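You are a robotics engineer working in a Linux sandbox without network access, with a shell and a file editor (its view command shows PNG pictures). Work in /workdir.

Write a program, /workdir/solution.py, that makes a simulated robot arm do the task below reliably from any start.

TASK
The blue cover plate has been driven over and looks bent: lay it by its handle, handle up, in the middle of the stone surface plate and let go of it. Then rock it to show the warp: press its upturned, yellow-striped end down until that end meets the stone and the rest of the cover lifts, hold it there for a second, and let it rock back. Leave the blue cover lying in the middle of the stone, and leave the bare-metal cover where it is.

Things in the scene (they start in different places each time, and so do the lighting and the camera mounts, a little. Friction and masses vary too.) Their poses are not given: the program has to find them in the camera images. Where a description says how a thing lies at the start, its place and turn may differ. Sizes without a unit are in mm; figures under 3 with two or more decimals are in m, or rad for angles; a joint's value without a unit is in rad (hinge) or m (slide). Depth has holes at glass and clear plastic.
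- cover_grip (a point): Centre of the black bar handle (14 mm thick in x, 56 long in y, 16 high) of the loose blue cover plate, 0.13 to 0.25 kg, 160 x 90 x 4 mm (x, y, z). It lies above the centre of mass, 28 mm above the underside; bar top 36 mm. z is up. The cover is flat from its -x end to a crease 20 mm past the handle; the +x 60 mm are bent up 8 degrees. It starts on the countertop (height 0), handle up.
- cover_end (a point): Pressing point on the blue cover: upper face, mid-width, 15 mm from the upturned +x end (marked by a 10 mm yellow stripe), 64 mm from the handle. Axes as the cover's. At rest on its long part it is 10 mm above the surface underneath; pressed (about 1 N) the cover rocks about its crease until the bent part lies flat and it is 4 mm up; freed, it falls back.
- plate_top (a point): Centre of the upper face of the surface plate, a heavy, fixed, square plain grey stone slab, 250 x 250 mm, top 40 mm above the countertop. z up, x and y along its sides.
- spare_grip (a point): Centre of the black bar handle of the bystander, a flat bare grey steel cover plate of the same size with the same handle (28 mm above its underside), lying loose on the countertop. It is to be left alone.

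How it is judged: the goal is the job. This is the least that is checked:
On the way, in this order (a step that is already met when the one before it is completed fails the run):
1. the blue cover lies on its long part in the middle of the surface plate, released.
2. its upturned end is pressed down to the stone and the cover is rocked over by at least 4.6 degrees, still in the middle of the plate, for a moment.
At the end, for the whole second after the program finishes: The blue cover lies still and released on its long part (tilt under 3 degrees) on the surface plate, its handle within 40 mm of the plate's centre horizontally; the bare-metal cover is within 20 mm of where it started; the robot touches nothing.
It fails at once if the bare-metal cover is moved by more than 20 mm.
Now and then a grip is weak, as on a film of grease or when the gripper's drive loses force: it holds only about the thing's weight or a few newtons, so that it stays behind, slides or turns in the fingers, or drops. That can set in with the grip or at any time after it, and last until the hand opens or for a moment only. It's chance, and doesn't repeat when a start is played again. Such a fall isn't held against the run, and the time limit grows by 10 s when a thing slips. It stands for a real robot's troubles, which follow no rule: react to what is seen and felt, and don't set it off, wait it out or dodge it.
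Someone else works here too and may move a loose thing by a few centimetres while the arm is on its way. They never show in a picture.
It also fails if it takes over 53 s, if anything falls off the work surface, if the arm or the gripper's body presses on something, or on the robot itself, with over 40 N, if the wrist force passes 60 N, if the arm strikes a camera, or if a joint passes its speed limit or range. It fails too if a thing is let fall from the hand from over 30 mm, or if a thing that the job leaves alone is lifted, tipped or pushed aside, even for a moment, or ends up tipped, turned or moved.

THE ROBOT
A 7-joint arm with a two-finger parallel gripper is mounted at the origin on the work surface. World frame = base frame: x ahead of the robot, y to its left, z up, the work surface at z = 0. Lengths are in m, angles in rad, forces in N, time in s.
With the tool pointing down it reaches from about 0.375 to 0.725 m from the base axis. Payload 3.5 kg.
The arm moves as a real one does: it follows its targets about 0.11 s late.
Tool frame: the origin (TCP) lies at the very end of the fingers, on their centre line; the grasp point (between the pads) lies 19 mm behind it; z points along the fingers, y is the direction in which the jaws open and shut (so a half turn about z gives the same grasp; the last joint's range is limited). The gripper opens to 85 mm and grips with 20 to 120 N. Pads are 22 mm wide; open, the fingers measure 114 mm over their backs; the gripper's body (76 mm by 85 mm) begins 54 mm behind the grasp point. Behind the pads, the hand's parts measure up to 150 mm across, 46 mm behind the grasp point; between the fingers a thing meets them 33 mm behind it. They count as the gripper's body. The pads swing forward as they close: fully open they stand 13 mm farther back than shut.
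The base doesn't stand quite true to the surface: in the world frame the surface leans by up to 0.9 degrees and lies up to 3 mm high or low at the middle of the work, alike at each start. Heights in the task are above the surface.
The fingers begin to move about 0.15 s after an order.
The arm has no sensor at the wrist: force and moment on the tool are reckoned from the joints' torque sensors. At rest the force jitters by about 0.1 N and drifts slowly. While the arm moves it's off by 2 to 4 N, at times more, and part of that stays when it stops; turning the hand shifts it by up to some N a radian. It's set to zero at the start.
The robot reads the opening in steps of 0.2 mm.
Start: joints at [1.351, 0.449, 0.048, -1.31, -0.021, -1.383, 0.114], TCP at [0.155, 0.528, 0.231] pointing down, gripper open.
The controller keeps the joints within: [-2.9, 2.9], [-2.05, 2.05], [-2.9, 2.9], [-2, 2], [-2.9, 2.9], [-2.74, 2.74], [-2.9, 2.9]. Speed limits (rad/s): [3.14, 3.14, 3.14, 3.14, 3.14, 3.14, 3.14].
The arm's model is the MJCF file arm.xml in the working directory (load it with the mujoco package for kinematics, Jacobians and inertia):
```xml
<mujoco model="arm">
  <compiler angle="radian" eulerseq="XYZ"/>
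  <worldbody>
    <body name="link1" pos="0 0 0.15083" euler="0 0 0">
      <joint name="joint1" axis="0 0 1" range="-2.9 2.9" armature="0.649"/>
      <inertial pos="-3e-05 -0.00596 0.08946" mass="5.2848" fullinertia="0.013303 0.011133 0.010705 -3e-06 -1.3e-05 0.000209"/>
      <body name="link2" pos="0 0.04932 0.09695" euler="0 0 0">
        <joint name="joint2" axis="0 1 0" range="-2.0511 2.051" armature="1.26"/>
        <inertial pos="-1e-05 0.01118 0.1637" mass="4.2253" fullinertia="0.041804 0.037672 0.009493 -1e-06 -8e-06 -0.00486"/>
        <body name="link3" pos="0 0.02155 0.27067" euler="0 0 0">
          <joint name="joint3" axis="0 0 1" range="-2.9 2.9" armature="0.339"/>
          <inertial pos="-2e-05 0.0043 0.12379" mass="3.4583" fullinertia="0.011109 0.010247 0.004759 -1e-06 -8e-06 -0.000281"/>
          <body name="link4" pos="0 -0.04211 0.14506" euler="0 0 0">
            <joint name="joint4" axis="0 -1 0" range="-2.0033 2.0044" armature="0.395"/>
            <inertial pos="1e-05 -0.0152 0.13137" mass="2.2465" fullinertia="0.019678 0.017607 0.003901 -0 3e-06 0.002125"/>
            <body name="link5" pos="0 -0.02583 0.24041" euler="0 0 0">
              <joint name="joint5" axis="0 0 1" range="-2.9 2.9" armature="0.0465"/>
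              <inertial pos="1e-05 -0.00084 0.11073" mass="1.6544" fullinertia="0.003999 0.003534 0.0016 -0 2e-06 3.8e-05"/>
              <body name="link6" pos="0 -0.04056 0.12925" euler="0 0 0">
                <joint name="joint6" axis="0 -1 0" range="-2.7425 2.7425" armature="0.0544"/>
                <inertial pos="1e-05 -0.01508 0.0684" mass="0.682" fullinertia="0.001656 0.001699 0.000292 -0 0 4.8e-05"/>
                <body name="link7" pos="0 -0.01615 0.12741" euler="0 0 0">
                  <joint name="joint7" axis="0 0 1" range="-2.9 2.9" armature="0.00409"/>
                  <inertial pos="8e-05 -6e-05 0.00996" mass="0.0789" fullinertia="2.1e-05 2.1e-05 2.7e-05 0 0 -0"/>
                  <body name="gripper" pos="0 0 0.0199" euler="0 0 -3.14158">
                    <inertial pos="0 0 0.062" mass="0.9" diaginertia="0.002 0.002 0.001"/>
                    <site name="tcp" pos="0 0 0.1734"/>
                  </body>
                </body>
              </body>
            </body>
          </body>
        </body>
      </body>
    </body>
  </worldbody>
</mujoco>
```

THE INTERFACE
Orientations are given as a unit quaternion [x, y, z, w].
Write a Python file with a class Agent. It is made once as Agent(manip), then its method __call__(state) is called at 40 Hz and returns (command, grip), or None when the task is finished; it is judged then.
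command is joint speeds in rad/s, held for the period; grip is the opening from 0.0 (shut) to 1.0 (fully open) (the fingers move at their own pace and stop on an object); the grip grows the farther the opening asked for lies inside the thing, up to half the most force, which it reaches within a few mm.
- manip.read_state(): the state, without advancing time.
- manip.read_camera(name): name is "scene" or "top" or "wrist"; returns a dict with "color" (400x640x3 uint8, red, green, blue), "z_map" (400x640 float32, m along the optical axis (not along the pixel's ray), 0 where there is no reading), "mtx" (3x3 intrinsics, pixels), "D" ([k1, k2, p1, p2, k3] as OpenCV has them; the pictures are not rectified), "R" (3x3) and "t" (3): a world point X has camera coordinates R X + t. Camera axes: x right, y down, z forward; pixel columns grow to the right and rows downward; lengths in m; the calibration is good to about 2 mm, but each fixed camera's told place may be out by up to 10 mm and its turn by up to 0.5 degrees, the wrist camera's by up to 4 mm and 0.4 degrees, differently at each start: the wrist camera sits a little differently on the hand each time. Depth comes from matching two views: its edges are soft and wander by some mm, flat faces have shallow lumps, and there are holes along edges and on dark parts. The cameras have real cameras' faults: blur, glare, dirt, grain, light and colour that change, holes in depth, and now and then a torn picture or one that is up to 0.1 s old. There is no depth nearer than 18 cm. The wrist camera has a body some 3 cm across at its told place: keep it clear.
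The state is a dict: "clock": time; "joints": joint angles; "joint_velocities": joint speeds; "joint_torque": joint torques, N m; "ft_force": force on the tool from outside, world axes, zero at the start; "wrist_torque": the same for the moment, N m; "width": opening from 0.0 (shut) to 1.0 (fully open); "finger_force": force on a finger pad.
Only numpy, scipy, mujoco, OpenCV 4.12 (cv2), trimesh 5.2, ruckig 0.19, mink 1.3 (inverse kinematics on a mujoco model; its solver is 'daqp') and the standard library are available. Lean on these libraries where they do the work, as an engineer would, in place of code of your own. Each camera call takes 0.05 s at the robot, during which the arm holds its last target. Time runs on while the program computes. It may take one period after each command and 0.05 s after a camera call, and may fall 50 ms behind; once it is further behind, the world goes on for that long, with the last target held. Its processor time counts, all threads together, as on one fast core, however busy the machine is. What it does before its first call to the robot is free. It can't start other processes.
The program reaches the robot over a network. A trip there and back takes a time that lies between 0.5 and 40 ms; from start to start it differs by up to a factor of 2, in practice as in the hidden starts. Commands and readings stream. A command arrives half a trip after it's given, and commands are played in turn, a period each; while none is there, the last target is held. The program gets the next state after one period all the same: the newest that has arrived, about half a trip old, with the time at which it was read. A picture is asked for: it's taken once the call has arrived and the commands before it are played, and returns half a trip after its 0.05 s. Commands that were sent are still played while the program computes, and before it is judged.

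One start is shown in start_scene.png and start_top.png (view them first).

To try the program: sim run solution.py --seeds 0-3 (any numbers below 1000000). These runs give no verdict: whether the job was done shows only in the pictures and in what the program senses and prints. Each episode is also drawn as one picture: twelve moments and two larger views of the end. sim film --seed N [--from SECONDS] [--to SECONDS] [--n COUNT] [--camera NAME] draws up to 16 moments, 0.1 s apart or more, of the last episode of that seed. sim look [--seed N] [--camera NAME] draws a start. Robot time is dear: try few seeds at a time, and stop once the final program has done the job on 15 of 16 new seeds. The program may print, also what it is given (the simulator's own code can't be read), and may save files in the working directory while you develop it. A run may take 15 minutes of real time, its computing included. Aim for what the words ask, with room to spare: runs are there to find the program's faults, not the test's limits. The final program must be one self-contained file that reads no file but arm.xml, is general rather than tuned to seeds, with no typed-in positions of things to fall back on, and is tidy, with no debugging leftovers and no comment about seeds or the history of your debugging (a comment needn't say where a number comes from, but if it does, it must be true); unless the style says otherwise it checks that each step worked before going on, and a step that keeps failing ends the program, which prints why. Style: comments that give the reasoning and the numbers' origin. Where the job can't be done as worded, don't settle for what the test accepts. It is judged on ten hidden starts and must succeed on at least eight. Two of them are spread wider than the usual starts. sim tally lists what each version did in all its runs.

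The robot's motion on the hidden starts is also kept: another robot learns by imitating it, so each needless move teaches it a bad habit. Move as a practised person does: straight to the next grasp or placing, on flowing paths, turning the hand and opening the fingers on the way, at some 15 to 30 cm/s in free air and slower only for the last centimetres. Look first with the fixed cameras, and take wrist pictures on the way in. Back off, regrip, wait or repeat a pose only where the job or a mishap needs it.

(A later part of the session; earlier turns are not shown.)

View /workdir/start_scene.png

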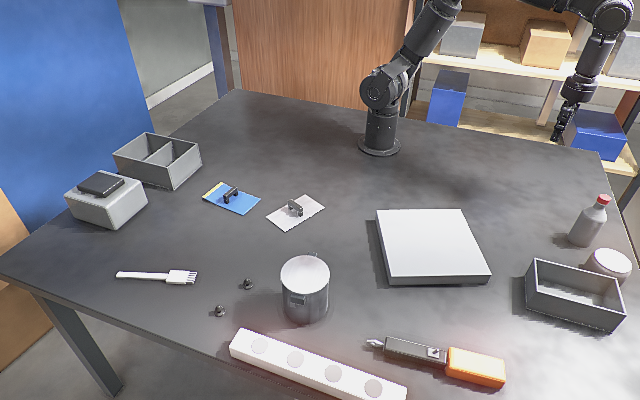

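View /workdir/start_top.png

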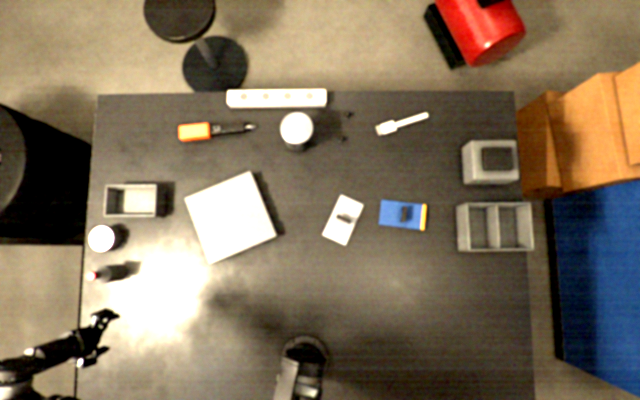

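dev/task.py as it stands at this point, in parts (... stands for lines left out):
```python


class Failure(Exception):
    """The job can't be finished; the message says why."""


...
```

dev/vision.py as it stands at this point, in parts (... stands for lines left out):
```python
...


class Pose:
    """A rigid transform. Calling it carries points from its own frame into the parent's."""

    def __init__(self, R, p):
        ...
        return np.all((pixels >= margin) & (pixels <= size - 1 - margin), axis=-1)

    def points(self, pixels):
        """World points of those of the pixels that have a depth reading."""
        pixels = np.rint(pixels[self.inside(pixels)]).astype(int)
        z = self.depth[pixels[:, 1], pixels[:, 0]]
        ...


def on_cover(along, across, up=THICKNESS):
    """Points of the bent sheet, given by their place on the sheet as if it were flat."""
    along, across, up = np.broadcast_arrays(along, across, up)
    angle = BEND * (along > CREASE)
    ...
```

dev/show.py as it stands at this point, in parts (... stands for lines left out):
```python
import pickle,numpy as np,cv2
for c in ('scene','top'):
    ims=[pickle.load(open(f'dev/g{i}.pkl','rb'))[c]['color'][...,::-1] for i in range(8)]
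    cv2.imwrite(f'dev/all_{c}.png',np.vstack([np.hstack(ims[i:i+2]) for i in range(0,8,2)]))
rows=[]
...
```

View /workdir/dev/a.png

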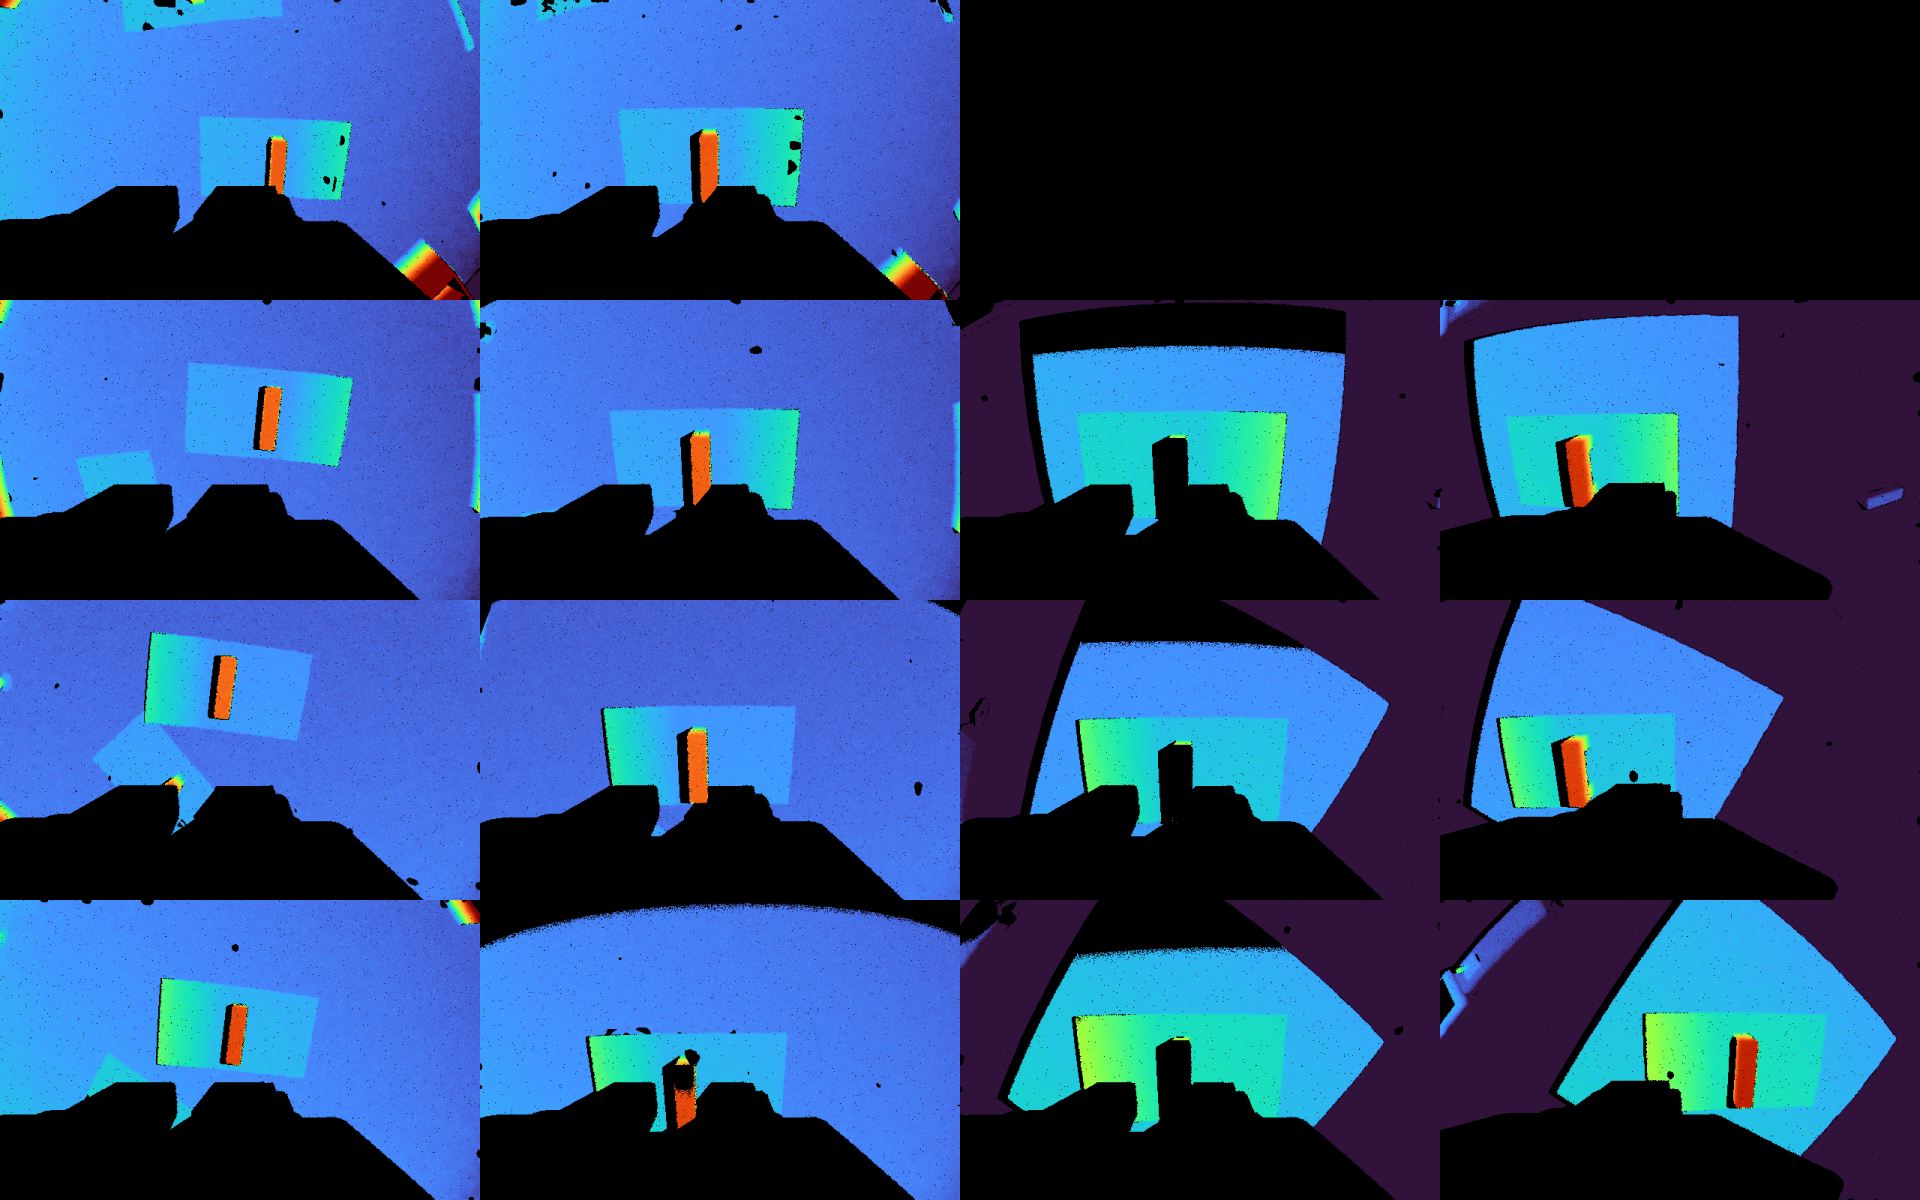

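```bash
cd /workdir; cat > solution.py <<'E'
"""Lay the bent blue cover on the surface plate, then rock it by pressing its upturned end.

The fixed cameras find the countertop, the stone and (by its colour) the cover. Near the cover the
wrist camera's depth takes over: it shows the 4 mm sheet and its bend even when the colour picture
is washed out. Putting down and pressing end on felt contact. Units are m, rad, N and s.
"""
from functools import cached_property

import cv2
import mink
import mujoco
import numpy as np
import ruckig
from scipy.optimize import least_squares
from scipy.spatial.transform import Rotation

cv2.setNumThreads(1)

# From the task's description. The cover's frame has its origin on the underside, below the handle,
# with x towards the stripe and z up.
HALF_LENGTH, HALF_WIDTH, THICKNESS = 0.080, 0.045, 0.004
CREASE, BEND, STRIPE, PRESS_POINT = 0.020, np.radians(8), 0.010, 0.064
HANDLE_TOP = 0.036
STONE_SIDE, STONE_HEIGHT = 0.250, 0.040
DT, STROKE = 0.025, 0.085
START_JOINTS = np.array([1.351, 0.449, 0.048, -1.31, -0.021, -1.383, 0.114])

# Right-hand corners of the two open fingertips in the wrist picture, averaged over many starts,
# and their depth, from the camera's told place and the gripper's sizes.
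FINGERTIP_PIXELS = np.array([[189.5, 251.6], [412.5, 252.9]])
FINGERTIP_DEPTH = 0.140

# Heights of the fingertips above the cover's underside.
GRIP_HEIGHT = 0.013   # the pads span the whole bar (20 to 36 mm) and stay 9 mm off the sheet
LOOK_HEIGHT = 0.065   # clear of the handle, and the sheet is beyond depth's 18 cm limit
HOVER_HEIGHT = 0.105  # the handle has depth too, and a cover moved by some cm is still in view

READY = 0.046 / STROKE  # 16 mm of room on each side of the bar, and quick to close
CARRY_GAP = 0.025       # a cover can slide about 20 mm in the fingers before it is lost
TRAVEL = 0.28           # speed in free air
CREEP = 0.012           # contact measures about 8 N/mm and the arm is 0.13 s late: some 12 N
TOUCH_FORCE = 3.5       # above the 1.5 N or so that rocks the cover plus the reading's noise
CENTRED = 0.020         # half of what the task allows, as the stone's place is known to 10 mm
ATTEMPTS = 4

UP = np.array([0.0, 0.0, 1.0])


class Failure(Exception):
    """The job can't be finished; the message says why."""


class Mishap(Exception):
    """A step went wrong in a way that a fresh look and another try can mend."""


# ---------------------------------------------------------------- geometry

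def unit(v):
    return v / np.linalg.norm(v)


def wrap(angle):
    return (angle + np.pi) % (2 * np.pi) - np.pi


def bearing(v):
    return np.arctan2(v[1], v[0])


def turn(rotvec):
    return Rotation.from_rotvec(rotvec).as_matrix()


class Pose:
    """A rigid transform. Calling it carries points from its own frame into the parent's."""

    def __init__(self, R, p):
        self.R, self.p = np.array(R, float), np.array(p, float)

    @staticmethod
    def from_axes(p, z, x):
        z = unit(z)
        x = unit(x - z * (x @ z))
        return Pose(np.column_stack([x, np.cross(z, x), z]), p)

    def __call__(self, points):
        return np.asarray(points) @ self.R.T + self.p

    def __matmul__(self, other):
        return Pose(self.R @ other.R, self(other.p))

    def inverse(self):
        return Pose(self.R.T, -self.R.T @ self.p)

    def raised(self, height):
        return Pose(self.R, self.p + height * UP)

    def tilt(self, normal):
        return np.arccos(np.clip(self.R[:, 2] @ normal, -1, 1))

    def near(self, other, distance, angle):
        apart = Rotation.from_matrix(self.R.T @ other.R).magnitude()
        return np.linalg.norm(self.p - other.p) < distance and apart < angle


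class Plane:
    """The plane z = a x + b y + c."""

    def __init__(self, abc):
        self.abc = np.asarray(abc)
        self.normal = unit(np.array([-abc[0], -abc[1], 1.0]))

    def height(self, p):
        return p[..., 2] - p[..., :2] @ self.abc[:2] - self.abc[2]


def fit_plane(points, bands):
    """Least squares on an ever narrower band of points, which sheds what stands on the plane."""
    A = np.column_stack([points[:, :2], np.ones(len(points))])
    abc = np.array([0, 0, np.median(points[:, 2])])
    for band in bands:
        keep = np.abs(A @ abc - points[:, 2]) < band
        if keep.sum() > 10:
            abc = np.linalg.lstsq(A[keep], points[keep, 2], rcond=None)[0]
    return Plane(abc)


def in_work_area(p):
    """In front of the robot and within its reach (0.375 to 0.725), give or take a thing's size."""
    r = np.hypot(p[..., 0], p[..., 1])
    return (p[..., 0] > 0) & (r > 0.25) & (r < 0.90) & (p[..., 2] > -0.04) & (p[..., 2] < 0.30)


def on_cover(along, across, up=THICKNESS):
    """Points of the bent sheet, given by their place on the sheet as if it were flat."""
    along, across, up = np.broadcast_arrays(along, across, up)
    angle, past = BEND * (along > CREASE), along - CREASE
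    return np.stack([CREASE + past * np.cos(angle) - up * np.sin(angle), across,
                     past * np.sin(angle) + up * np.cos(angle)], axis=-1)


def outline(end):
    """Samples of the sheet's border up to x = end: places, outward directions, side numbers."""
    along = np.linspace(-HALF_LENGTH + 0.005, end - 0.005, 30)
    across = np.linspace(-HALF_WIDTH + 0.005, HALF_WIDTH - 0.005, 20)
    sides = [(along, HALF_WIDTH, 0, 1, 0), (along, -HALF_WIDTH, 0, -1, 0),
             (-HALF_LENGTH, across, -1, 0, 0), (end, across, 1, 0, 0)]
    rows = np.vstack([np.column_stack(np.broadcast_arrays(*s, i)) for i, s in enumerate(sides)])
    return rows[:, :2], rows[:, 2:5], rows[:, 5].astype(int)


# Samples of the upper face on both sides of the handle.
FACE = on_cover(*np.array([(side * x, y) for side in (-1, 1) for x in np.linspace(0.02, 0.068, 7)
                           for y in np.linspace(-0.036, 0.036, 9)]).T)


# ---------------------------------------------------------------- seeing

class Picture:
    """One camera shot. `shift` corrects the camera's told place, in the camera's own axes."""

    def __init__(self, shot, shift=0.0):
        self.rgb, self.depth = shot["color"], shot["z_map"]
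        self.K, self.D = np.asarray(shot["mtx"], float), np.asarray(shot["D"], float)
        self.view = Pose(shot["R"], np.add(shot["t"], shift))
        self.eye = self.view.inverse()

    @cached_property
    def blue(self):
        """Blue minus red. Most things in view are grey, so the median ratio is the light's tint."""
        sample = self.rgb[::8, ::8].astype(np.float32) + 1
        tint = np.float32(np.median(sample[..., 2] / sample[..., 0]))
        smooth = cv2.GaussianBlur(self.rgb, (5, 5), 1.0)
        return smooth[..., 2] - smooth[..., 0] * tint

    @cached_property
    def relief(self):
        """Nearness in mm, NaN in wide holes. A thin hole is an edge's shadow on what lies behind."""
        depth, kernel = cv2.medianBlur(self.depth, 3), np.ones((7, 7), np.uint8)
        thin = cv2.morphologyEx(depth, cv2.MORPH_CLOSE, kernel) > 0
        depth = np.where(depth > 0, depth, np.where(thin, cv2.dilate(depth, kernel), np.nan))
        return cv2.GaussianBlur(-1000 * depth.astype(np.float32), (5, 5), 1.0)

    def project(self, points):
        c = self.view(points)
        n = c[:, :2] / np.maximum(c[:, 2:], 0.01)
        r2 = np.sum(n * n, axis=1, keepdims=True)
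        k1, k2, _, _, k3 = self.D  # these lenses have no tangential distortion
        return n * (1 + r2 * (k1 + r2 * (k2 + r2 * k3))) * np.diag(self.K)[:2] + self.K[:2, 2]

    def rays(self, pixels):
        n = cv2.undistortPoints(np.array(pixels, float).reshape(-1, 1, 2), self.K, self.D)
        return np.column_stack([n.reshape(-1, 2), np.ones(len(n))])

    def inside(self, pixels, margin=0):
        size = np.array(self.depth.shape[::-1])
        return np.all((pixels >= margin) & (pixels <= size - 1 - margin), axis=-1)

    def points(self, pixels):
        """World points of those of the pixels that have a depth reading."""
        pixels = np.rint(pixels[self.inside(pixels)]).astype(int)
        z = self.depth[pixels[:, 1], pixels[:, 0]]
        if not np.any(z > 0):
            return np.empty((0, 3))
        return self.eye(self.rays(pixels[z > 0]) * z[z > 0, None])

    def cloud(self, step):
        rows, cols = self.depth.shape
        points = self.points(np.mgrid[0:cols:step, 0:rows:step].reshape(2, -1).T)
        return points[in_work_area(points)]

    def on_plane(self, pixels, point, normal):
        rays = self.rays(pixels) @ self.eye.R.T
        return self.eye.p + rays * (((point - self.eye.p) @ normal) / (rays @ normal))[:, None]


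def sample(image, pixels):
    grid = np.ascontiguousarray(pixels, np.float32).reshape(-1, 1, 2)
    values = cv2.remap(image, grid, None, cv2.INTER_LINEAR, borderMode=cv2.BORDER_REPLICATE)
    return values.reshape(pixels.shape[:-1])


def blobs(mask, least, most=6):
    """Full-size pixels of the largest connected patches of a half-size mask."""
    _, labels, stats, _ = cv2.connectedComponentsWithStats(mask)
    areas = stats[1:, cv2.CC_STAT_AREA]
    return [2 * cv2.findNonZero((labels == 1 + i).astype(np.uint8)).reshape(-1, 2)
            for i in np.argsort(-areas)[:most] if areas[i] >= least]


def wrist_camera_shift(pic):
    """The wrist camera's mounting error, from where the fully open fingertips appear.

    The fingers are too near for depth, so they show as a hole in any light. The hole is smeared
    to the left, but its right-hand corners are the fingertips' own. Left uncorrected, the error
    would have the closing fingers shove the cover, perhaps into its neighbour.
    """
    hole = cv2.morphologyEx((pic.depth == 0).astype(np.uint8), cv2.MORPH_OPEN, np.ones((5, 5), np.uint8))
    corners = []
    for u, v in FINGERTIP_PIXELS.astype(int) - [55, 30]:
        window = hole[v:v + 70, u:u + 110]
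        top = np.argmax(window.mean(axis=1) > 0.2)
        corners.append([u + np.mean(np.argmin(window[top + 3:top + 7], axis=1)), v + top])
    if np.abs(corners - FINGERTIP_PIXELS).max() > 20:  # more than 4 mm and 0.4 degrees can explain
        return np.zeros(3)
    # The shifted fingertips must lie on the rays through the corners.
    A = np.array([[[1, 0, -x], [0, 1, -y]] for x, y, _ in pic.rays(corners)])
    b = -np.einsum("ijk,ik->ij", A, pic.rays(FINGERTIP_PIXELS) * FINGERTIP_DEPTH)
    return np.linalg.lstsq(A.reshape(4, 3), b.ravel(), rcond=None)[0]


def find_stone(cloud, table):
    """Centre (x, y) of the 250 mm square that stands 40 mm above the countertop, or None."""
    cell, span = 0.005, 1.0
    top = cloud[np.abs(table.height(cloud) - STONE_HEIGHT) < 0.010, :2]
    cells = tuple(((top + span) / cell).astype(int).T)
    grid = np.zeros((int(2 * span / cell),) * 2, np.uint8)
    grid[cells] = 1
    # Closing joins the samples; opening by 55 mm drops thin tools and the walls of taller things.
    grid = cv2.morphologyEx(grid, cv2.MORPH_CLOSE, np.ones((5, 5), np.uint8))
    grid = cv2.morphologyEx(grid, cv2.MORPH_OPEN, cv2.getStructuringElement(cv2.MORPH_ELLIPSE, (11, 11)))
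    count, labels = cv2.connectedComponents(grid)
    best, least = None, 0.03
    for label in range(1, count):
        patch = top[labels[cells] == label].astype(np.float32)
        if len(patch) > 100:
            centre, sides, _ = cv2.minAreaRect(patch)
            error = np.abs(np.subtract(sides, STONE_SIDE)).max()
            if error < least:
                best, least = np.array(centre), error
    return best


def fit_cover(pic, guess, by_depth):
    """Refine a pose that is good to some 15 mm; None if the cover isn't there.

    The model's border is drawn to the strongest step across it, in depth or in blueness, and its
    face to the depth readings. A robust loss sets aside what the fingers and the handle hide.
    """
    def moved(x):
        return guess @ Pose(turn(x[3:]), x[:3])

    # The least step is per two pixels, in mm or grey levels: above the grain, below a true edge.
    image, least_step = (pic.relief, 1.0) if by_depth else (pic.blue, 3.0)
    places, outward, side = outline(HALF_LENGTH if by_depth else HALF_LENGTH - STRIPE)
    border = on_cover(*places.T)
    x = np.zeros(6)
    pixels_per_metre = pic.K[0, 0] / np.linalg.norm(guess.p - pic.eye.p)
    for reach, slack in ((0.016, 3.0), (0.006, 1.5), (0.003, 0.8)):
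        pose = moved(x)
        pixels = pic.project(pose(border))
        run = pic.project(pose(border + 0.001 * np.cross(outward, UP))) - pixels
        normal = run[:, ::-1] * [1, -1] / np.linalg.norm(run, axis=1, keepdims=True)
        half = int(reach * pixels_per_metre) + 4
        steps = np.arange(-half, half + 1)
        profile = sample(image, pixels[:, None] + normal[:, None] * steps[:, None])
        drop = np.nan_to_num(profile[:, :-2] - profile[:, 2:])
        at = 1 + np.argmax(drop[:, 1:-1], axis=1)
        before, peak, after = (drop[np.arange(len(at)), at + k] for k in (-1, 0, 1))
        fraction = 0.5 * (after - before) / np.maximum(2 * peak - before - after, 1e-3)
        edge = pixels + normal * (steps[at + 1] + np.clip(fraction, -1, 1))[:, None]
        seen = pic.inside(pixels, 4) & (peak > least_step)
        if seen.sum() < 20:
            return None
        face = pic.points(pic.project(pose(FACE)))

        def misses(x):
            pose = moved(x)
            across = np.sum((pic.project(pose(border[seen])) - edge[seen]) * normal[seen], axis=1)
            local = pose.inverse()(face)
            above = local[:, 2] - THICKNESS - np.maximum(local[:, 0] - CREASE, 0) * np.tan(BEND)
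            # A pixel counts like 1 mm of the wrist's depth or 3 mm of the fixed cameras' lumpier one.
            return np.r_[across / slack, above / (slack * (0.001 if by_depth else 0.003)), x[3:5] / 0.1]

        x = least_squares(misses, x, loss="cauchy", x_scale=[0.01] * 3 + [0.1] * 3, max_nfev=6).x
    pose = moved(x)
    # Both ends and one long side fix the pose; the fingers may hide the rest.
    hit = np.abs(misses(x)[:seen.sum()]) < 2
    share = np.bincount(side[seen][hit], minlength=4) / np.bincount(side)
    if max(share[:2]) < 0.5 or min(share[2:]) < 0.2:
        return None
    if by_depth:
        return pose if upturned_end(pic, pose) > 0 else None
    return pose if np.median(sample(pic.blue, pic.project(pose(FACE)))) > 8 else None


def upturned_end(pic, pose):
    """+1 or -1 for the end of the pose that depth shows bent up, 0 for neither (the flat spare)."""
    x, y, z = pose.inverse()(pic.points(pic.project(pose(FACE)))).T
    A = np.column_stack([np.maximum(x - CREASE, 0), np.maximum(-x - CREASE, 0), x, y, np.ones(len(x))])
    keep = np.abs(z - THICKNESS) < 0.02
    for _ in range(2):
        if min(np.sum(keep & (x > 0)), np.sum(keep & (x < 0))) < 12:
            return 0
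        fit = np.linalg.lstsq(A[keep], z[keep], rcond=None)[0]
        keep &= np.abs(A @ fit - z) < 0.002
    kink = (fit[0] - fit[1]) / np.tan(BEND)
    return int(np.sign(kink)) if 0.5 < abs(kink) < 1.5 else 0


def covers_by_handle(pic):
    """Rough poses of bent covers in a wrist picture, from narrow ridges of the handle's size."""
    depth = cv2.medianBlur(np.ascontiguousarray(pic.depth[::2, ::2]), 3)
    # The 42 px kernel is wider than the bar and its shadow at the nearest range that has depth.
    behind = cv2.morphologyEx(depth, cv2.MORPH_CLOSE, np.ones((21, 21), np.uint8))
    ridge = ((behind - depth > 0.022) & (depth > 0)).astype(np.uint8)
    for pixels in blobs(ridge, least=40):
        bar = pic.points(pixels)
        centre, sides, angle = cv2.minAreaRect(bar[:, :2].astype(np.float32))
        if not (0.025 < max(sides) < 0.075 and min(sides) < 0.028):
            continue
        angle = np.radians(angle + (90 if sides[0] > sides[1] else 0))
        axis = np.array([np.cos(angle), np.sin(angle), 0])
        top = np.r_[centre, np.median(bar[:, 2])]
        level = Pose.from_axes(top - HANDLE_TOP * UP, UP, axis)
        sheet = pic.points(pic.project(level(FACE * [0.6, 0.6, 1])))
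        if len(sheet) < 30:
            continue
        normal = fit_plane(sheet, (0.025, 0.008, 0.004)).normal
        pose = Pose.from_axes(top - HANDLE_TOP * normal, normal, axis)
        end = upturned_end(pic, pose)
        if end:
            yield Pose.from_axes(pose.p, normal, end * axis)


def track_cover(pic, expected):
    """The cover in a wrist picture: where it is expected or, failing that, anywhere in view."""
    pose = fit_cover(pic, expected, by_depth=True)
    if pose is None:
        guess = min(covers_by_handle(pic), key=lambda g: np.linalg.norm(g.p - expected.p), default=None)
        pose = guess and fit_cover(pic, guess, by_depth=True)
    return pose


def stripe_yellowness(pic, pose):
    """How much red exceeds blue where the stripe should be, at the best of a few offsets."""
    along, across = np.meshgrid(HALF_LENGTH + np.linspace(-0.016, 0.006, 9), np.linspace(-0.035, 0.035, 9))
    pixels = pic.project(pose(on_cover(along.ravel(), across.ravel())))
    return -sample(pic.blue, pixels).reshape(along.shape).mean(axis=0).min()


def find_cover(pic, table):
    """The blue patch of the cover's size in a fixed camera's picture, or None."""
    # Dividing by the brightness evens out shadows; the offset keeps down the grain in dark parts.
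    blueness = pic.blue[::2, ::2] / (2.0 * pic.rgb[::2, ::2].mean(axis=2) + 40)
    guesses = []
    for level in (0.04, 0.08, 0.14, 0.22, 0.32):  # from washed out to deep blue
        mask = cv2.morphologyEx((blueness > level).astype(np.uint8), cv2.MORPH_OPEN, np.ones((3, 3), np.uint8))
        for pixels in blobs(cv2.morphologyEx(mask, cv2.MORPH_CLOSE, np.ones((5, 5), np.uint8)), 50, most=10):
            points = pic.points(pixels[::1 + len(pixels) // 300])
            if len(points) >= 40:
                middle, normal = np.median(points, axis=0), fit_plane(points, (0.04, 0.015, 0.008)).normal
            else:  # glare can take the depth away
                middle, normal = (table.abc[2] + THICKNESS) * UP, table.normal
            hull = pic.on_plane(cv2.convexHull(pixels), middle, normal)
            if not np.all(in_work_area(hull)):
                continue
            frame = Pose.from_axes(middle, normal, np.array([1.0, 0, 0]))
            centre, sides, angle = cv2.minAreaRect(frame.inverse()(hull)[:, :2].astype(np.float32))
            error = max(abs(max(sides) - (2 * HALF_LENGTH - STRIPE)), abs(min(sides) - 2 * HALF_WIDTH))
            if error < 0.035:
                angle = np.radians(angle + (90 if sides[1] > sides[0] else 0))
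                axis, centre = frame.R @ [np.cos(angle), np.sin(angle), 0], frame([*centre, -THICKNESS])
                ways = [Pose.from_axes(centre + s * axis * STRIPE / 2, normal, s * axis) for s in (1, -1)]
                guesses.append((error, max(ways, key=lambda way: stripe_yellowness(pic, way))))
    for _, guess in sorted(guesses, key=lambda g: g[0])[:3]:
        pose = fit_cover(pic, guess, by_depth=False)
        if pose:
            return pose
    return None


# ---------------------------------------------------------------- moving

class Arm:
    """Jerk-limited tool paths that can be redirected in flight, turned into joint speeds.

    Paths are planned in x, y, z, turn and two tilts. The x-y plane is stretched so that straight
    lines stay straight in the work area but bow round the base, where the elbow can't fold enough.
    """

    KEEP_OUT = 0.35

    def __init__(self):
        self.model = mujoco.MjModel.from_xml_path("arm.xml")
        self.data = mujoco.MjData(self.model)
        # Place outweighs attitude, so at the edge of its reach the hand leans rather than misses.
        self.task = mink.FrameTask("tcp", "site", position_cost=1.0, orientation_cost=0.05)
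        # Joint 3 is the spare freedom; near zero it keeps the elbow up.
        self.posture = mink.PostureTask(self.model, cost=[0, 0, 0.005, 0, 0, 0, 0], gain=0.05)
        self.posture.set_target(np.zeros(7))
        self.limits = [mink.ConfigurationLimit(self.model, min_distance_from_limits=0.02),
                       mink.VelocityLimit(self.model, {f"joint{i}": 2.0 for i in range(1, 8)})]
        # The controller sums our speeds onto the stated start, from which the first readings are
        # up to 3 mrad (3 mm at the tool) off, so our copy of its target starts there too.
        self.target = mink.Configuration(self.model, START_JOINTS)
        self.otg = ruckig.Ruckig(6, DT)
        self.plan, self.out = ruckig.InputParameter(6), ruckig.OutputParameter(6)
        self.halt(self.tool(START_JOINTS))

    def tool(self, joints):
        self.data.qpos[:] = joints
        mujoco.mj_kinematics(self.model, self.data)
        return Pose(self.data.site_xmat[0].reshape(3, 3), self.data.site_xpos[0])

    def encode(self, pose):
        r = np.hypot(*pose.p[:2])
        xy = pose.p[:2] / r * max(r ** 8 - self.KEEP_OUT ** 8, 1e-8) ** (1 / 8)
        axis = np.cross(UP, -pose.R[:, 2])
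        tilt = axis / max(np.linalg.norm(axis), 1e-9) * pose.tilt(-UP)
        # Counting the turn from the arm's own bearing keeps the last joint within a half turn.
        yaw = bearing(xy) + wrap(bearing(turn(-tilt) @ pose.R[:, 0]) - bearing(xy))
        return [*xy, pose.p[2], yaw, *tilt[:2]]

    @property
    def pose(self):
        """Where the path is now; the real tool is 0.13 s behind."""
        x, y, z, yaw, *tilt = self.plan.current_position
        r = np.hypot(x, y)
        stretch = (r ** 8 + self.KEEP_OUT ** 8) ** (1 / 8) / r
        R = turn([*tilt, 0]) @ turn(yaw * UP) @ np.diag([1, -1, -1])
        return Pose(R, [x * stretch, y * stretch, z])

    @property
    def velocity(self):
        return np.array(self.plan.current_velocity[:3])

    def to_go(self):
        """Level distance left to the goal."""
        return np.linalg.norm((self.goal.p - self.pose.p)[:2])

    def go(self, pose, speed, climb=None, end_climb=0.0):
        """Head for a pose. Given a climbing speed, the height changes at its own pace."""
        plan = self.plan
        plan.target_position = self.encode(pose)
        plan.target_velocity = [0, 0, end_climb, 0, 0, 0]
        way = np.abs(np.subtract(plan.target_position, plan.current_position)[:2]) + 1e-6
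        plan.max_velocity = [*(speed * np.maximum(unit(way), 0.4)), climb or speed, 1.2, 0.5, 0.5]
        plan.max_acceleration = [0.7, 0.7, 0.8, 3.0, 2.0, 2.0]
        plan.max_jerk = [6.0, 6.0, 8.0, 20.0, 15.0, 15.0]
        together, alone = ruckig.Synchronization.Phase, ruckig.Synchronization.No
        plan.per_dof_synchronization = [together] * 2 + [alone if climb else together] + [together] * 3
        self.goal, self.arrived = pose, False

    def halt(self, pose):
        """Drop the path at once and put the target at a pose close by."""
        self.plan.current_position = self.encode(pose)
        self.plan.current_velocity = self.plan.current_acceleration = [0.0] * 6
        self.otg.reset()
        self.goal, self.arrived = pose, True

    def step(self):
        if not self.arrived:
            self.arrived = self.otg.update(self.plan, self.out) != ruckig.Result.Working
            self.out.pass_to_input(self.plan)
        pose = self.pose
        self.task.set_target(mink.SE3.from_rotation_and_translation(mink.SO3.from_matrix(pose.R), pose.p))
        speeds = mink.solve_ik(self.target, [self.task, self.posture], DT, "daqp",
                               damping=1e-5, limits=self.limits)
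        self.target.integrate_inplace(speeds, DT)
        return speeds


# ---------------------------------------------------------------- the job

class Agent:
    """The job is written as generators; each `yield` lets one control period pass."""

    def __init__(self, manip):
        self.manip, self.arm = manip, Arm()
        self.grip = 1.0
        self.lift_forces = []
        self.held = None  # the cover's pose in the tool frame while it is gripped
        self.script = self.job()

    def __call__(self, state):
        self.state = state
        self.tool = self.arm.tool(state["joints"])
        self.lift_forces.append(state["ft_force"][2])
        try:
            next(self.script)
        except StopIteration:
            return None
        except Failure as why:
            print(f"Giving up: {why}.")
            return None
        return self.arm.step(), self.grip

    def job(self):
        yield from self.survey()
        rocked, mishaps = False, 0
        while not (rocked and self.in_place()):
            try:
                if not self.in_place():
                    yield from self.pick()
                    yield from self.place()
                if not rocked:
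                    yield from self.rock()
                    rocked = True
                yield from self.inspect()
            except Mishap as what:
                mishaps += 1
                print(f"{self.state['clock']:.1f} s: {what}.")
                yield from self.back_off()
                if mishaps == ATTEMPTS:
                    raise Failure(f"{ATTEMPTS} tries went wrong, the last because {what}")
                yield from self.find_again()
        print(f"Done: the cover was rocked and lies {1000 * self.off_centre():.0f} mm from the stone's centre.")

    # Waiting, feeling and looking

    @property
    def opening(self):
        return self.state["width"] * STROKE

    def tick(self):
        yield
        if self.held and self.opening < 0.008:  # on the 14 mm bar the fingers read about 13 mm
            self.cover, self.held = self.tool @ self.held, None
            raise Mishap("the cover slipped out of the fingers")

    def wait(self, seconds):
        for _ in range(round(seconds / DT)):
            yield from self.tick()

    def until(self, done):
        while not done():
            yield from self.tick()

    def free_force(self):
        """The reading 0.15 to 0.3 s ago. Its offset changes with the motion, so only rises count."""
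        return np.mean(self.lift_forces[-12:-6])

    def touch_down(self, pose, early, late):
        """Descend until contact, expected at the pose or up to `early` above or `late` below it."""
        arm = self.arm
        arm.go(pose.raised(early), TRAVEL, climb=0.10, end_climb=-CREEP)
        creeping = False
        while not (creeping and arm.arrived):
            if not creeping and arm.pose.p[2] < pose.p[2] + early + 0.0003:
                arm.go(pose.raised(-late), TRAVEL, climb=CREEP)
                creeping = True
            yield from self.tick()
            free = self.free_force()
            if np.mean(self.lift_forces[-2:]) - free > TOUCH_FORCE:
                # The target leads the tool; leaving it at most 1 mm lower bounds the force.
                lead = self.tool.p[2] - arm.pose.p[2]
                arm.halt(arm.pose.raised(max(lead - 0.001, 0)))
                yield from self.wait(0.15)
                if np.mean(self.lift_forces[-3:]) - free > TOUCH_FORCE:  # a jolt wouldn't last
                    return True
                creeping = True
                arm.go(pose.raised(-late), TRAVEL, climb=CREEP)
        return False

    def wrist_picture(self):
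        return Picture(self.manip.read_camera("wrist"), self.shift)

    def look(self):
        """Update the cover's pose from the wrist. None if unseen, else whether it was as expected."""
        seen = track_cover(self.wrist_picture(), self.cover)
        if seen is None:
            return None
        agrees = seen.near(self.cover, 0.005, np.radians(4))
        self.cover = self.levelled(seen)
        return agrees

    def levelled(self, cover):
        """A cover within 3 degrees of level is lying flat, and the rest is measuring error."""
        if cover.tilt(self.table.normal) > np.radians(3):
            return cover
        return Pose.from_axes(cover.p, self.table.normal, cover.R[:, 0])

    def off_centre(self):
        return np.linalg.norm((self.cover.p - self.stone)[:2])

    def in_place(self):
        return self.off_centre() < CENTRED and self.cover.tilt(self.table.normal) < np.radians(3)

    # Steps

    def survey(self):
        """Find countertop, stone and cover. Averaging the two fixed cameras evens out their errors."""
        shot = self.manip.read_camera("wrist")
        self.shift = wrist_camera_shift(Picture(shot))
        self.mount = self.tool.inverse() @ Picture(shot, self.shift).eye
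        for _ in range(ATTEMPTS):
            clouds, tables, stones, covers = [], [], [], []
            for name in ("top", "scene"):
                pic = Picture(self.manip.read_camera(name))
                cloud = pic.cloud(2)
                table = fit_plane(cloud[::4], (0.03, 0.015, 0.008, 0.005))
                tables.append(table.abc)
                clouds.append(np.column_stack([cloud[:, :2], table.height(cloud)]))
                stones.append(find_stone(cloud, table))
                cover = find_cover(pic, table)
                if cover:
                    covers.append((stripe_yellowness(pic, cover), cover))
            stones = [stone for stone in stones if stone is not None]
            if stones and covers:
                break
            yield from self.wait(0.25)
        else:
            raise Failure("the fixed cameras don't show the " + ("blue cover" if stones else "stone"))
        self.table = Plane(np.mean(tables, axis=0))
        self.heights = np.vstack(clouds)
        self.stone = np.r_[np.mean(stones, axis=0), 0]
        self.stone[2] = STONE_HEIGHT - self.table.height(self.stone)
        clearest = max(covers, key=lambda c: c[0])[1]
        middle = np.mean([c.p for _, c in covers if np.linalg.norm(c.p - clearest.p) < 0.05], axis=0)
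        self.cover = Pose.from_axes(middle, self.table.normal, clearest.R[:, 0])

    def hand_at(self, height, along=0.0):
        """Tool pose square to the cover with the jaws across the bar, turned the shorter way."""
        cover, goal = self.cover, self.arm.goal
        point = cover([along, 0, height])
        ways = [Pose.from_axes(point, -cover.R[:, 2], s * cover.R[:, 1]) for s in (1, -1)]

        def last_joint(pose):
            return wrap(bearing(pose.p) - bearing(pose.R[:, 0]))

        # 2.65 keeps clear of the joint's limit of 2.9, which this estimate misses by about 0.1.
        return min((way for way in ways if abs(last_joint(way)) < 2.65),
                   key=lambda way: abs(last_joint(way) - last_joint(goal)))

    def confirm(self, along=0.0):
        """Look until a picture agrees with the last estimate, as any one may be late or torn."""
        arm = self.arm
        for _ in range(ATTEMPTS):
            agrees = self.look()
            if agrees:
                return
            arm.go(self.hand_at(LOOK_HEIGHT if agrees is not None else HOVER_HEIGHT, along), 0.15)
            yield from self.until(lambda: arm.arrived)
        raise Mishap("the wrist camera doesn't show the cover where it should be")

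    def pick(self):
        arm = self.arm
        if self.cover.tilt(UP) > np.radians(40):
            raise Failure("the cover lies too steeply to be taken by its handle")
        self.grip = READY
        arm.go(self.hand_at(HOVER_HEIGHT), TRAVEL)
        # From 10 cm off the cover is in view, and there is room to bend the path if it was moved.
        yield from self.until(lambda: arm.to_go() < 0.10)
        if arm.to_go() > 0.05:
            self.look()
        arm.go(self.hand_at(LOOK_HEIGHT), TRAVEL, climb=0.09)
        yield from self.until(lambda: arm.to_go() < 0.002 and np.linalg.norm(arm.velocity[:2]) < 0.03)
        yield from self.confirm()

        grasp = self.hand_at(GRIP_HEIGHT)
        arm.go(grasp, 0.10)
        # The fingers take 0.15 s to start and the arm 0.13 s to follow, so no pause is needed.
        while not arm.arrived:
            yield from self.tick()
            if self.lift_forces[-1] - self.free_force() > 2 * TOUCH_FORCE:
                arm.halt(self.tool.raised(0.003))
                raise Mishap("a finger met something on the way down")
        self.grip = 0.0
        start = self.state["clock"]
        yield from self.until(lambda: self.state["finger_force"] > 20 or self.state["clock"] > start + 0.8)
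        if not 0.008 < self.opening < 0.020:
            raise Mishap(f"the fingers closed to {1000 * self.opening:.0f} mm, not on the bar")
        self.held = self.tool.inverse() @ self.cover
        self.held.p[1] = 0  # the jaws centre the bar
        # A flat cover on the countertop tells the surface's height better than the fixed cameras.
        error = self.table.height(self.cover.p)
        if abs(error) < 0.015 and self.cover.tilt(self.table.normal) < np.radians(1):
            self.table.abc[2] += error
            self.stone[2] += error

    def resting_pose(self):
        """The cover's goal: turned as little as leaves the last joint and the pressing point in range."""
        def cost(angle):
            end = self.stone + PRESS_POINT * turn(angle * UP) @ self.cover.R[:, 0]
            joint = wrap(bearing(self.stone) - bearing(self.arm.pose.R[:, 0])) - angle
            # Low down, the upright tool reaches from 0.42 (elbow limit in arm.xml) to 0.725.
            beyond = max(abs(np.hypot(*end[:2]) - 0.575) - 0.140, 0)
            return abs(angle) + 100 * beyond + 100 * max(abs(joint) - 2.4, 0)

        angle = min(np.radians(np.arange(-180, 181, 5)), key=cost)
        return Pose.from_axes(self.stone, self.table.normal, turn(angle * UP) @ self.cover.R[:, 0])

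    def carry_height(self):
        """How far above the stone to carry, to clear all within the cover's half diagonal of the way."""
        a, b = self.cover.p[:2], self.stone[:2]
        xy = self.heights[:, :2] - a
        along = np.clip(xy @ (b - a) / max((b - a) @ (b - a), 1e-6), 0, 1)
        near = np.sum((xy - along[:, None] * (b - a)) ** 2, axis=1) < 0.10 ** 2
        highest = np.percentile(self.heights[near, 2], 99.5)  # the rest may be stray readings
        droop = HALF_LENGTH * np.sin(self.cover.tilt(self.table.normal))
        return max(highest - STONE_HEIGHT, 0) + CARRY_GAP + droop

    def place(self):
        arm = self.arm
        rest = self.resting_pose()
        above = (rest @ self.held.inverse()).raised(self.carry_height())
        # Straight up first, as the other cover may lie close. The climb outruns the level move,
        # which can therefore begin 30 mm early.
        start = arm.pose
        arm.go(start.raised(above.p[2] - start.p[2]), TRAVEL, climb=0.20)
        yield from self.until(lambda: arm.arrived or arm.pose.p[2] > max(above.p[2] - 0.030, start.p[2] + 0.010))
        arm.go(above, TRAVEL, climb=0.20)
        yield from self.until(lambda: arm.to_go() < 0.008)

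        # A weak grip may have let the cover slide or turn. This near there is only colour, good
        # to about 2 mm and 4 degrees; if that is washed out too, feel for the stone from higher up.
        pic = self.wrist_picture()
        tool = pic.eye @ self.mount.inverse()
        seen = fit_cover(pic, tool @ self.held, by_depth=False)
        early = 0.006
        if seen is None or not seen.near(tool @ self.held, 0.030, np.radians(35)):
            early = 0.020
        elif not seen.near(tool @ self.held, 0.004, np.radians(7)):
            self.held, early = tool.inverse() @ seen, 0.010
        if not (yield from self.touch_down(rest @ self.held.inverse(), early, late=0.015)):
            raise Mishap("the stone wasn't felt under the cover")

        landed, self.held = self.tool @ self.held, None
        self.cover = Pose.from_axes(landed.p, self.table.normal, landed.R[:, 0])
        self.grip = READY
        yield from self.let_go()

    def let_go(self):
        start = self.state["clock"]
        yield from self.until(lambda: self.opening > 0.018 or self.state["clock"] > start + 1.0)
        if self.opening < 0.018:
            raise Failure("the fingers don't open")

    def rise_clear(self):
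        """Straight up until the fingertips are about to clear the handle."""
        arm = self.arm
        arm.go(arm.pose.raised(self.cover.p[2] + LOOK_HEIGHT - arm.pose.p[2]), TRAVEL, climb=0.18)
        yield from self.until(lambda: arm.pose.p[2] > self.cover.p[2] + HANDLE_TOP + 0.006)

    def rock(self):
        """Press with the shut fingertips, in one arc from the handle over to the upturned end."""
        arm = self.arm
        yield from self.rise_clear()
        arm.go(self.hand_at(LOOK_HEIGHT, PRESS_POINT), 0.20, climb=0.18)
        self.grip = 0.0
        yield from self.until(lambda: arm.to_go() < 0.004)
        yield from self.confirm(PRESS_POINT)
        if not self.in_place():
            raise Mishap("the cover isn't lying flat in the middle of the stone")

        # The fingertips' outer edge meets the end about 7 mm before it lies on the stone. Rocking
        # takes too little force to trip the descent, which so ends only against the stone.
        flat = self.hand_at(THICKNESS, PRESS_POINT)
        felt = yield from self.touch_down(flat, early=0.009, late=0.006)
        short = self.tool.p[2] - flat.p[2]
        yield from self.wait(0.6)
        tipped = Pose(turn([0, BEND, 0]), [CREASE, 0, 0]) @ Pose(np.eye(3), [-CREASE, 0, 0])
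        seen = fit_cover(self.wrist_picture(), self.cover @ tipped, by_depth=False)
        yield from self.wait(0.6)
        # Ease off, so that the cover rocks back on the fingertips instead of slapping down.
        arm.go(flat.raised(0.012), TRAVEL, climb=0.025, end_climb=0.025)
        yield from self.until(lambda: arm.pose.p[2] > flat.p[2] + 0.010)

        angle = seen and -np.arcsin(seen.R[:, 0] @ self.cover.R[:, 2])
        print(f"Pressed to {1000 * (short + THICKNESS):.1f} mm above the stone"
              + (f"; the cover was seen tipped by {np.degrees(angle):.1f} degrees." if seen else "."))
        # Unrocked, the fingers would stop 7 mm short; the picture is good to about 3 degrees.
        if not felt or abs(short) > 0.004 or (seen and angle < np.radians(4)):
            raise Mishap("the end wasn't pressed down to the stone")

    def inspect(self):
        yield from self.rise_clear()
        yield from self.until(lambda: self.arm.arrived)
        yield from self.confirm()
        if not self.in_place():
            raise Mishap("the cover didn't stay flat in the middle of the stone")

    def back_off(self):
        """Let go and rise to where the wrist camera sees the cover, on the stone or off it."""
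        arm = self.arm
        self.grip = READY
        if self.held or self.opening > 0.008:
            self.held = None
            yield from self.let_go()
        # A dropped cover keeps some of the hand's speed, so it lands about where the hand stops.
        stop = arm.pose.p + 0.2 * arm.velocity
        stop[2] = self.stone[2] + HOVER_HEIGHT
        arm.go(Pose.from_axes(stop, -UP, arm.pose.R[:, 0]), TRAVEL, climb=0.20)
        yield from self.until(lambda: arm.arrived)

    def find_again(self):
        for _ in range(ATTEMPTS):
            if self.look() is not None:
                return
            for name in ("scene", "top"):
                seen = find_cover(Picture(self.manip.read_camera(name)), self.table)
                if seen:
                    self.cover = self.levelled(seen)
                    return
            yield from self.wait(0.25)
        raise Failure("no camera shows the blue cover lying handle up")
E
cat > dev/t2.py <<'E'
import sys,pickle,time,glob;sys.path.insert(0,'.')
from solution import *
np.set_printoptions(precision=4,suppress=True,linewidth=200)
def s(f): return f and f"{f.p} yaw {np.degrees(bearing(f.R[:,0])):.1f} {np.degrees(f.R[2,:2]).round(1)}"
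for i in range(8):
    g=pickle.load(open(f'dev/g{i}.pkl','rb'));print(i,wrist_camera_shift(Picture(g['wrist'])),end=' ')
    for c in ('top','scene'):
        pic=Picture(g[c]);cl=pic.cloud(2);tb=fit_plane(cl[::4],(.03,.015,.008,.005));print(find_stone(cl,tb),s(find_cover(pic,tb)),end=' | ')
    print()
for n in sorted(glob.glob('dev/logs/*')):
    L=pickle.load(open(n,'rb'));sh=wrist_camera_shift(Picture(L['shots'][0][2]));print(n,sh)
    for i,(tk,name,d) in enumerate(L['shots']):
        fs=[f for f in L['fits'] if f[0]==i]
        if name!='wrist' or not fs: continue
        pic=Picture(d,sh);g=Pose(*fs[0][1]);t=time.time();a=track_cover(pic,g);t=time.time()-t
        print('  D',s(a),'%.3f'%t,'\n      C',s(fit_cover(pic,g,False)),'\n      H',[s(h) for h in covers_by_handle(pic)])
E
python dev/t2.py; python -c "
import sys;sys.path.insert(0,'.')
from solution import *
a=Arm();print(a.step())"
```

```text
0 [ 0.0001 -0.0002 -0.0021] [0.5528 0.2433] [ 0.4643 -0.2833  0.0025] yaw 40.4 [-0.9 -2.2] | [0.5516 0.2517] [ 0.4666 -0.2771 -0.0067] yaw 40.4 [ 1.  -0.4] | 
1 [0.0005 0.0023 0.0016] [0.6149 0.1804] [ 0.4796 -0.2372  0.0053] yaw 22.9 [-0.4 -2. ] | [0.6012 0.1871] [ 0.4684 -0.2306 -0.0112] yaw 23.2 [1.3 1. ] | 
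2 [ 0.0011  0.0019 -0.0009] [0.5951 0.1384] [ 0.4829 -0.2995 -0.0013] yaw -51.6 [-0.1 -1.3] | [0.5817 0.1383] [ 0.4725 -0.3027  0.003 ] yaw -52.2 [-1.9 -1.1] | 
3 [-0.003   0.0011 -0.0003] [0.6152 0.1847] [ 0.5531 -0.2737 -0.0108] yaw -108.9 [-0.1  0. ] | [0.6224 0.1722] [ 0.562  -0.2896 -0.0142] yaw -108.6 [ 0.  -1.8] | 
4 [-0.0001 -0.0022  0.0021] [0.5142 0.1926] [ 0.4705 -0.2917 -0.0108] yaw 78.7 [0.4 0.4] | [0.5144 0.1893] [ 0.4768 -0.2946  0.0027] yaw 78.6 [1.6 1.8] | 
5 [ 0.0012  0.0005 -0.0032] [0.4448 0.269 ] [ 0.534  -0.1645  0.0012] yaw 122.6 [-0.2 -0.8] | [0.4542 0.2739] [ 0.5419 -0.1603 -0.0025] yaw 122.8 [ 0.4 -0.2] | 
6 [ 0.0009 -0.0039  0.0003] [0.5192 0.1844] [ 0.5104 -0.1398 -0.0054] yaw 82.1 [-0.3  0.6] | [0.5217 0.182 ] [ 0.52   -0.1414  0.0049] yaw 81.1 [1.1 0.9] | 
7 [-0.0013 -0.     -0.0008] [0.5632 0.3164] [ 0.4593 -0.3997 -0.0051] yaw 146.9 [0.3 0.8] | [0.5579 0.3291] [ 0.4497 -0.3888 -0.0026] yaw 146.8 [0.3 0.9] | 
dev/logs/412498.pkl [0.0005 0.0023 0.0016]
  D [ 0.4897 -0.2484 -0.0021] yaw 22.9 [0.3 0.7] 0.012 
      C [ 0.4898 -0.2512 -0.0025] yaw 22.0 [0.1 0.7] 
      H ['[ 0.4906 -0.2479 -0.0022] yaw 21.4 [1.7 0.2]']
  D [ 0.4901 -0.2484 -0.0021] yaw 22.9 [0.2 0.5] 0.011 
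      C [ 0.4894 -0.2484 -0.0026] yaw 23.0 [-0.   1.7] 
      H ['[ 0.4894 -0.2447 -0.0022] yaw 23.0 [1.8 0.4]']
  D None 0.002 
      C [ 0.4882 -0.2489 -0.0031] yaw 22.8 [-0.7  0.4] 
      H []
  D None 0.005 
      C [0.5836 0.1229 0.0758] yaw -156.9 [-2.2 -0.6] 
      H []
  D None 0.013 
      C [0.604  0.1809 0.0404] yaw -157.4 [-4.  -0.1] 
      H []
  D None 0.002 
      C [0.6041 0.1804 0.0415] yaw -157.4 [-4.1 -0.2] 
      H []
  D [0.6134 0.1843 0.0416] yaw 22.7 [0.2 0.5] 0.023 
      C [0.6035 0.1803 0.0414] yaw -157.4 [-4.2 -0.5] 
      H ['[0.609  0.1966 0.0416] yaw 24.1 [2.3 0.2]']
dev/logs/412553.pkl [-0.003   0.0011 -0.0003]
  D [ 0.5585 -0.2895 -0.0032] yaw -108.4 [-0.2 -0.4] 0.011 
      C [ 0.5592 -0.2891 -0.0033] yaw -109.7 [-0.5 -1. ] 
      H ['[ 0.5565 -0.2905 -0.0033] yaw -104.5 [ 1.2 -0.3]']
  D [ 0.5587 -0.2896 -0.0029] yaw -108.3 [-0.4 -0.6] 0.010 
      C [ 0.5588 -0.2886 -0.003 ] yaw -108.0 [-0.2 -2. ] 
      H ['[ 0.5617 -0.2914 -0.0032] yaw -108.9 [ 1.1 -0.6]']
  D None 0.002 
      C [ 0.5577 -0.2924 -0.0051] yaw -108.1 [-3.8 -0.8] 
      H []
  D None 0.002 
      C [0.6111 0.1196 0.0635] yaw -108.0 [-5.4 -0.3] 
      H []
  D [0.6259 0.1776 0.0416] yaw -107.8 [-0.7 -0.3] 0.011 
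      C [0.6259 0.1786 0.0412] yaw -107.9 [-0.3 -1.4] 
      H []
  D None 0.002 
      C [0.6249 0.1787 0.0434] yaw -108.2 [-8.5 -0.1] 
      H []
  D [0.6254 0.1775 0.0415] yaw -107.9 [-0.7 -0.4] 0.011 
      C [0.625 0.179 0.041] yaw -108.2 [-0.1  0.2] 
      H []
dev/logs/412567.pkl [-0.     -0.0002 -0.002 ]
  D [ 0.4537 -0.2536 -0.0024] yaw 40.4 [0.7 0.7] 0.022 
      C None 
      H ['[ 0.4516 -0.2503 -0.0023] yaw 39.8 [2.  0.4]']
  D [ 0.4541 -0.2541 -0.0018] yaw 40.3 [0.5 0.8] 0.011 
      C [ 0.4532 -0.2546 -0.0022] yaw 40.4 [0.4 1.3] 
      H []
  D None 0.002 
      C [ 0.452  -0.2558 -0.0033] yaw 40.4 [-0.1  0.6] 
      H []
  D None 0.003 
      C [0.5416 0.1898 0.0723] yaw 40.9 [-2.6  1.2] 
      H []
  D [0.5588 0.2492 0.0427] yaw 40.1 [0.8 0.7] 0.011 
      C [0.5579 0.2489 0.0416] yaw 40.2 [0.8 0.5] 
      H []
  D None 0.002 
      C [0.558  0.2488 0.044 ] yaw 40.2 [-7.4  0.7] 
      H []
  D [0.5589 0.2493 0.0423] yaw 40.2 [0.7 0.6] 0.010 
      C [0.5581 0.2489 0.0419] yaw 40.1 [1.3 0.4] 
      H ['[0.5538 0.2507 0.042 ] yaw 39.7 [1.5 0.7]']
dev/logs/419066.pkl [ 0.0012  0.0018 -0.0012]
  D [ 0.479  -0.3046 -0.0036] yaw -51.1 [-0.5 -0.2] 0.012 
      C None 
      H ['[ 0.4847 -0.3037 -0.0039] yaw -51.3 [ 1.  -0.2]']
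  D [ 0.479  -0.3048 -0.0033] yaw -50.8 [-0.6  0. ] 0.011 
      C None 
      H ['[ 0.4817 -0.3038 -0.0035] yaw -51.2 [0.7 0.5]']
[ 0.03680373  0.010993   -0.05546094  0.01315842  0.02391476 -0.00093949
 -0.01782532]
```

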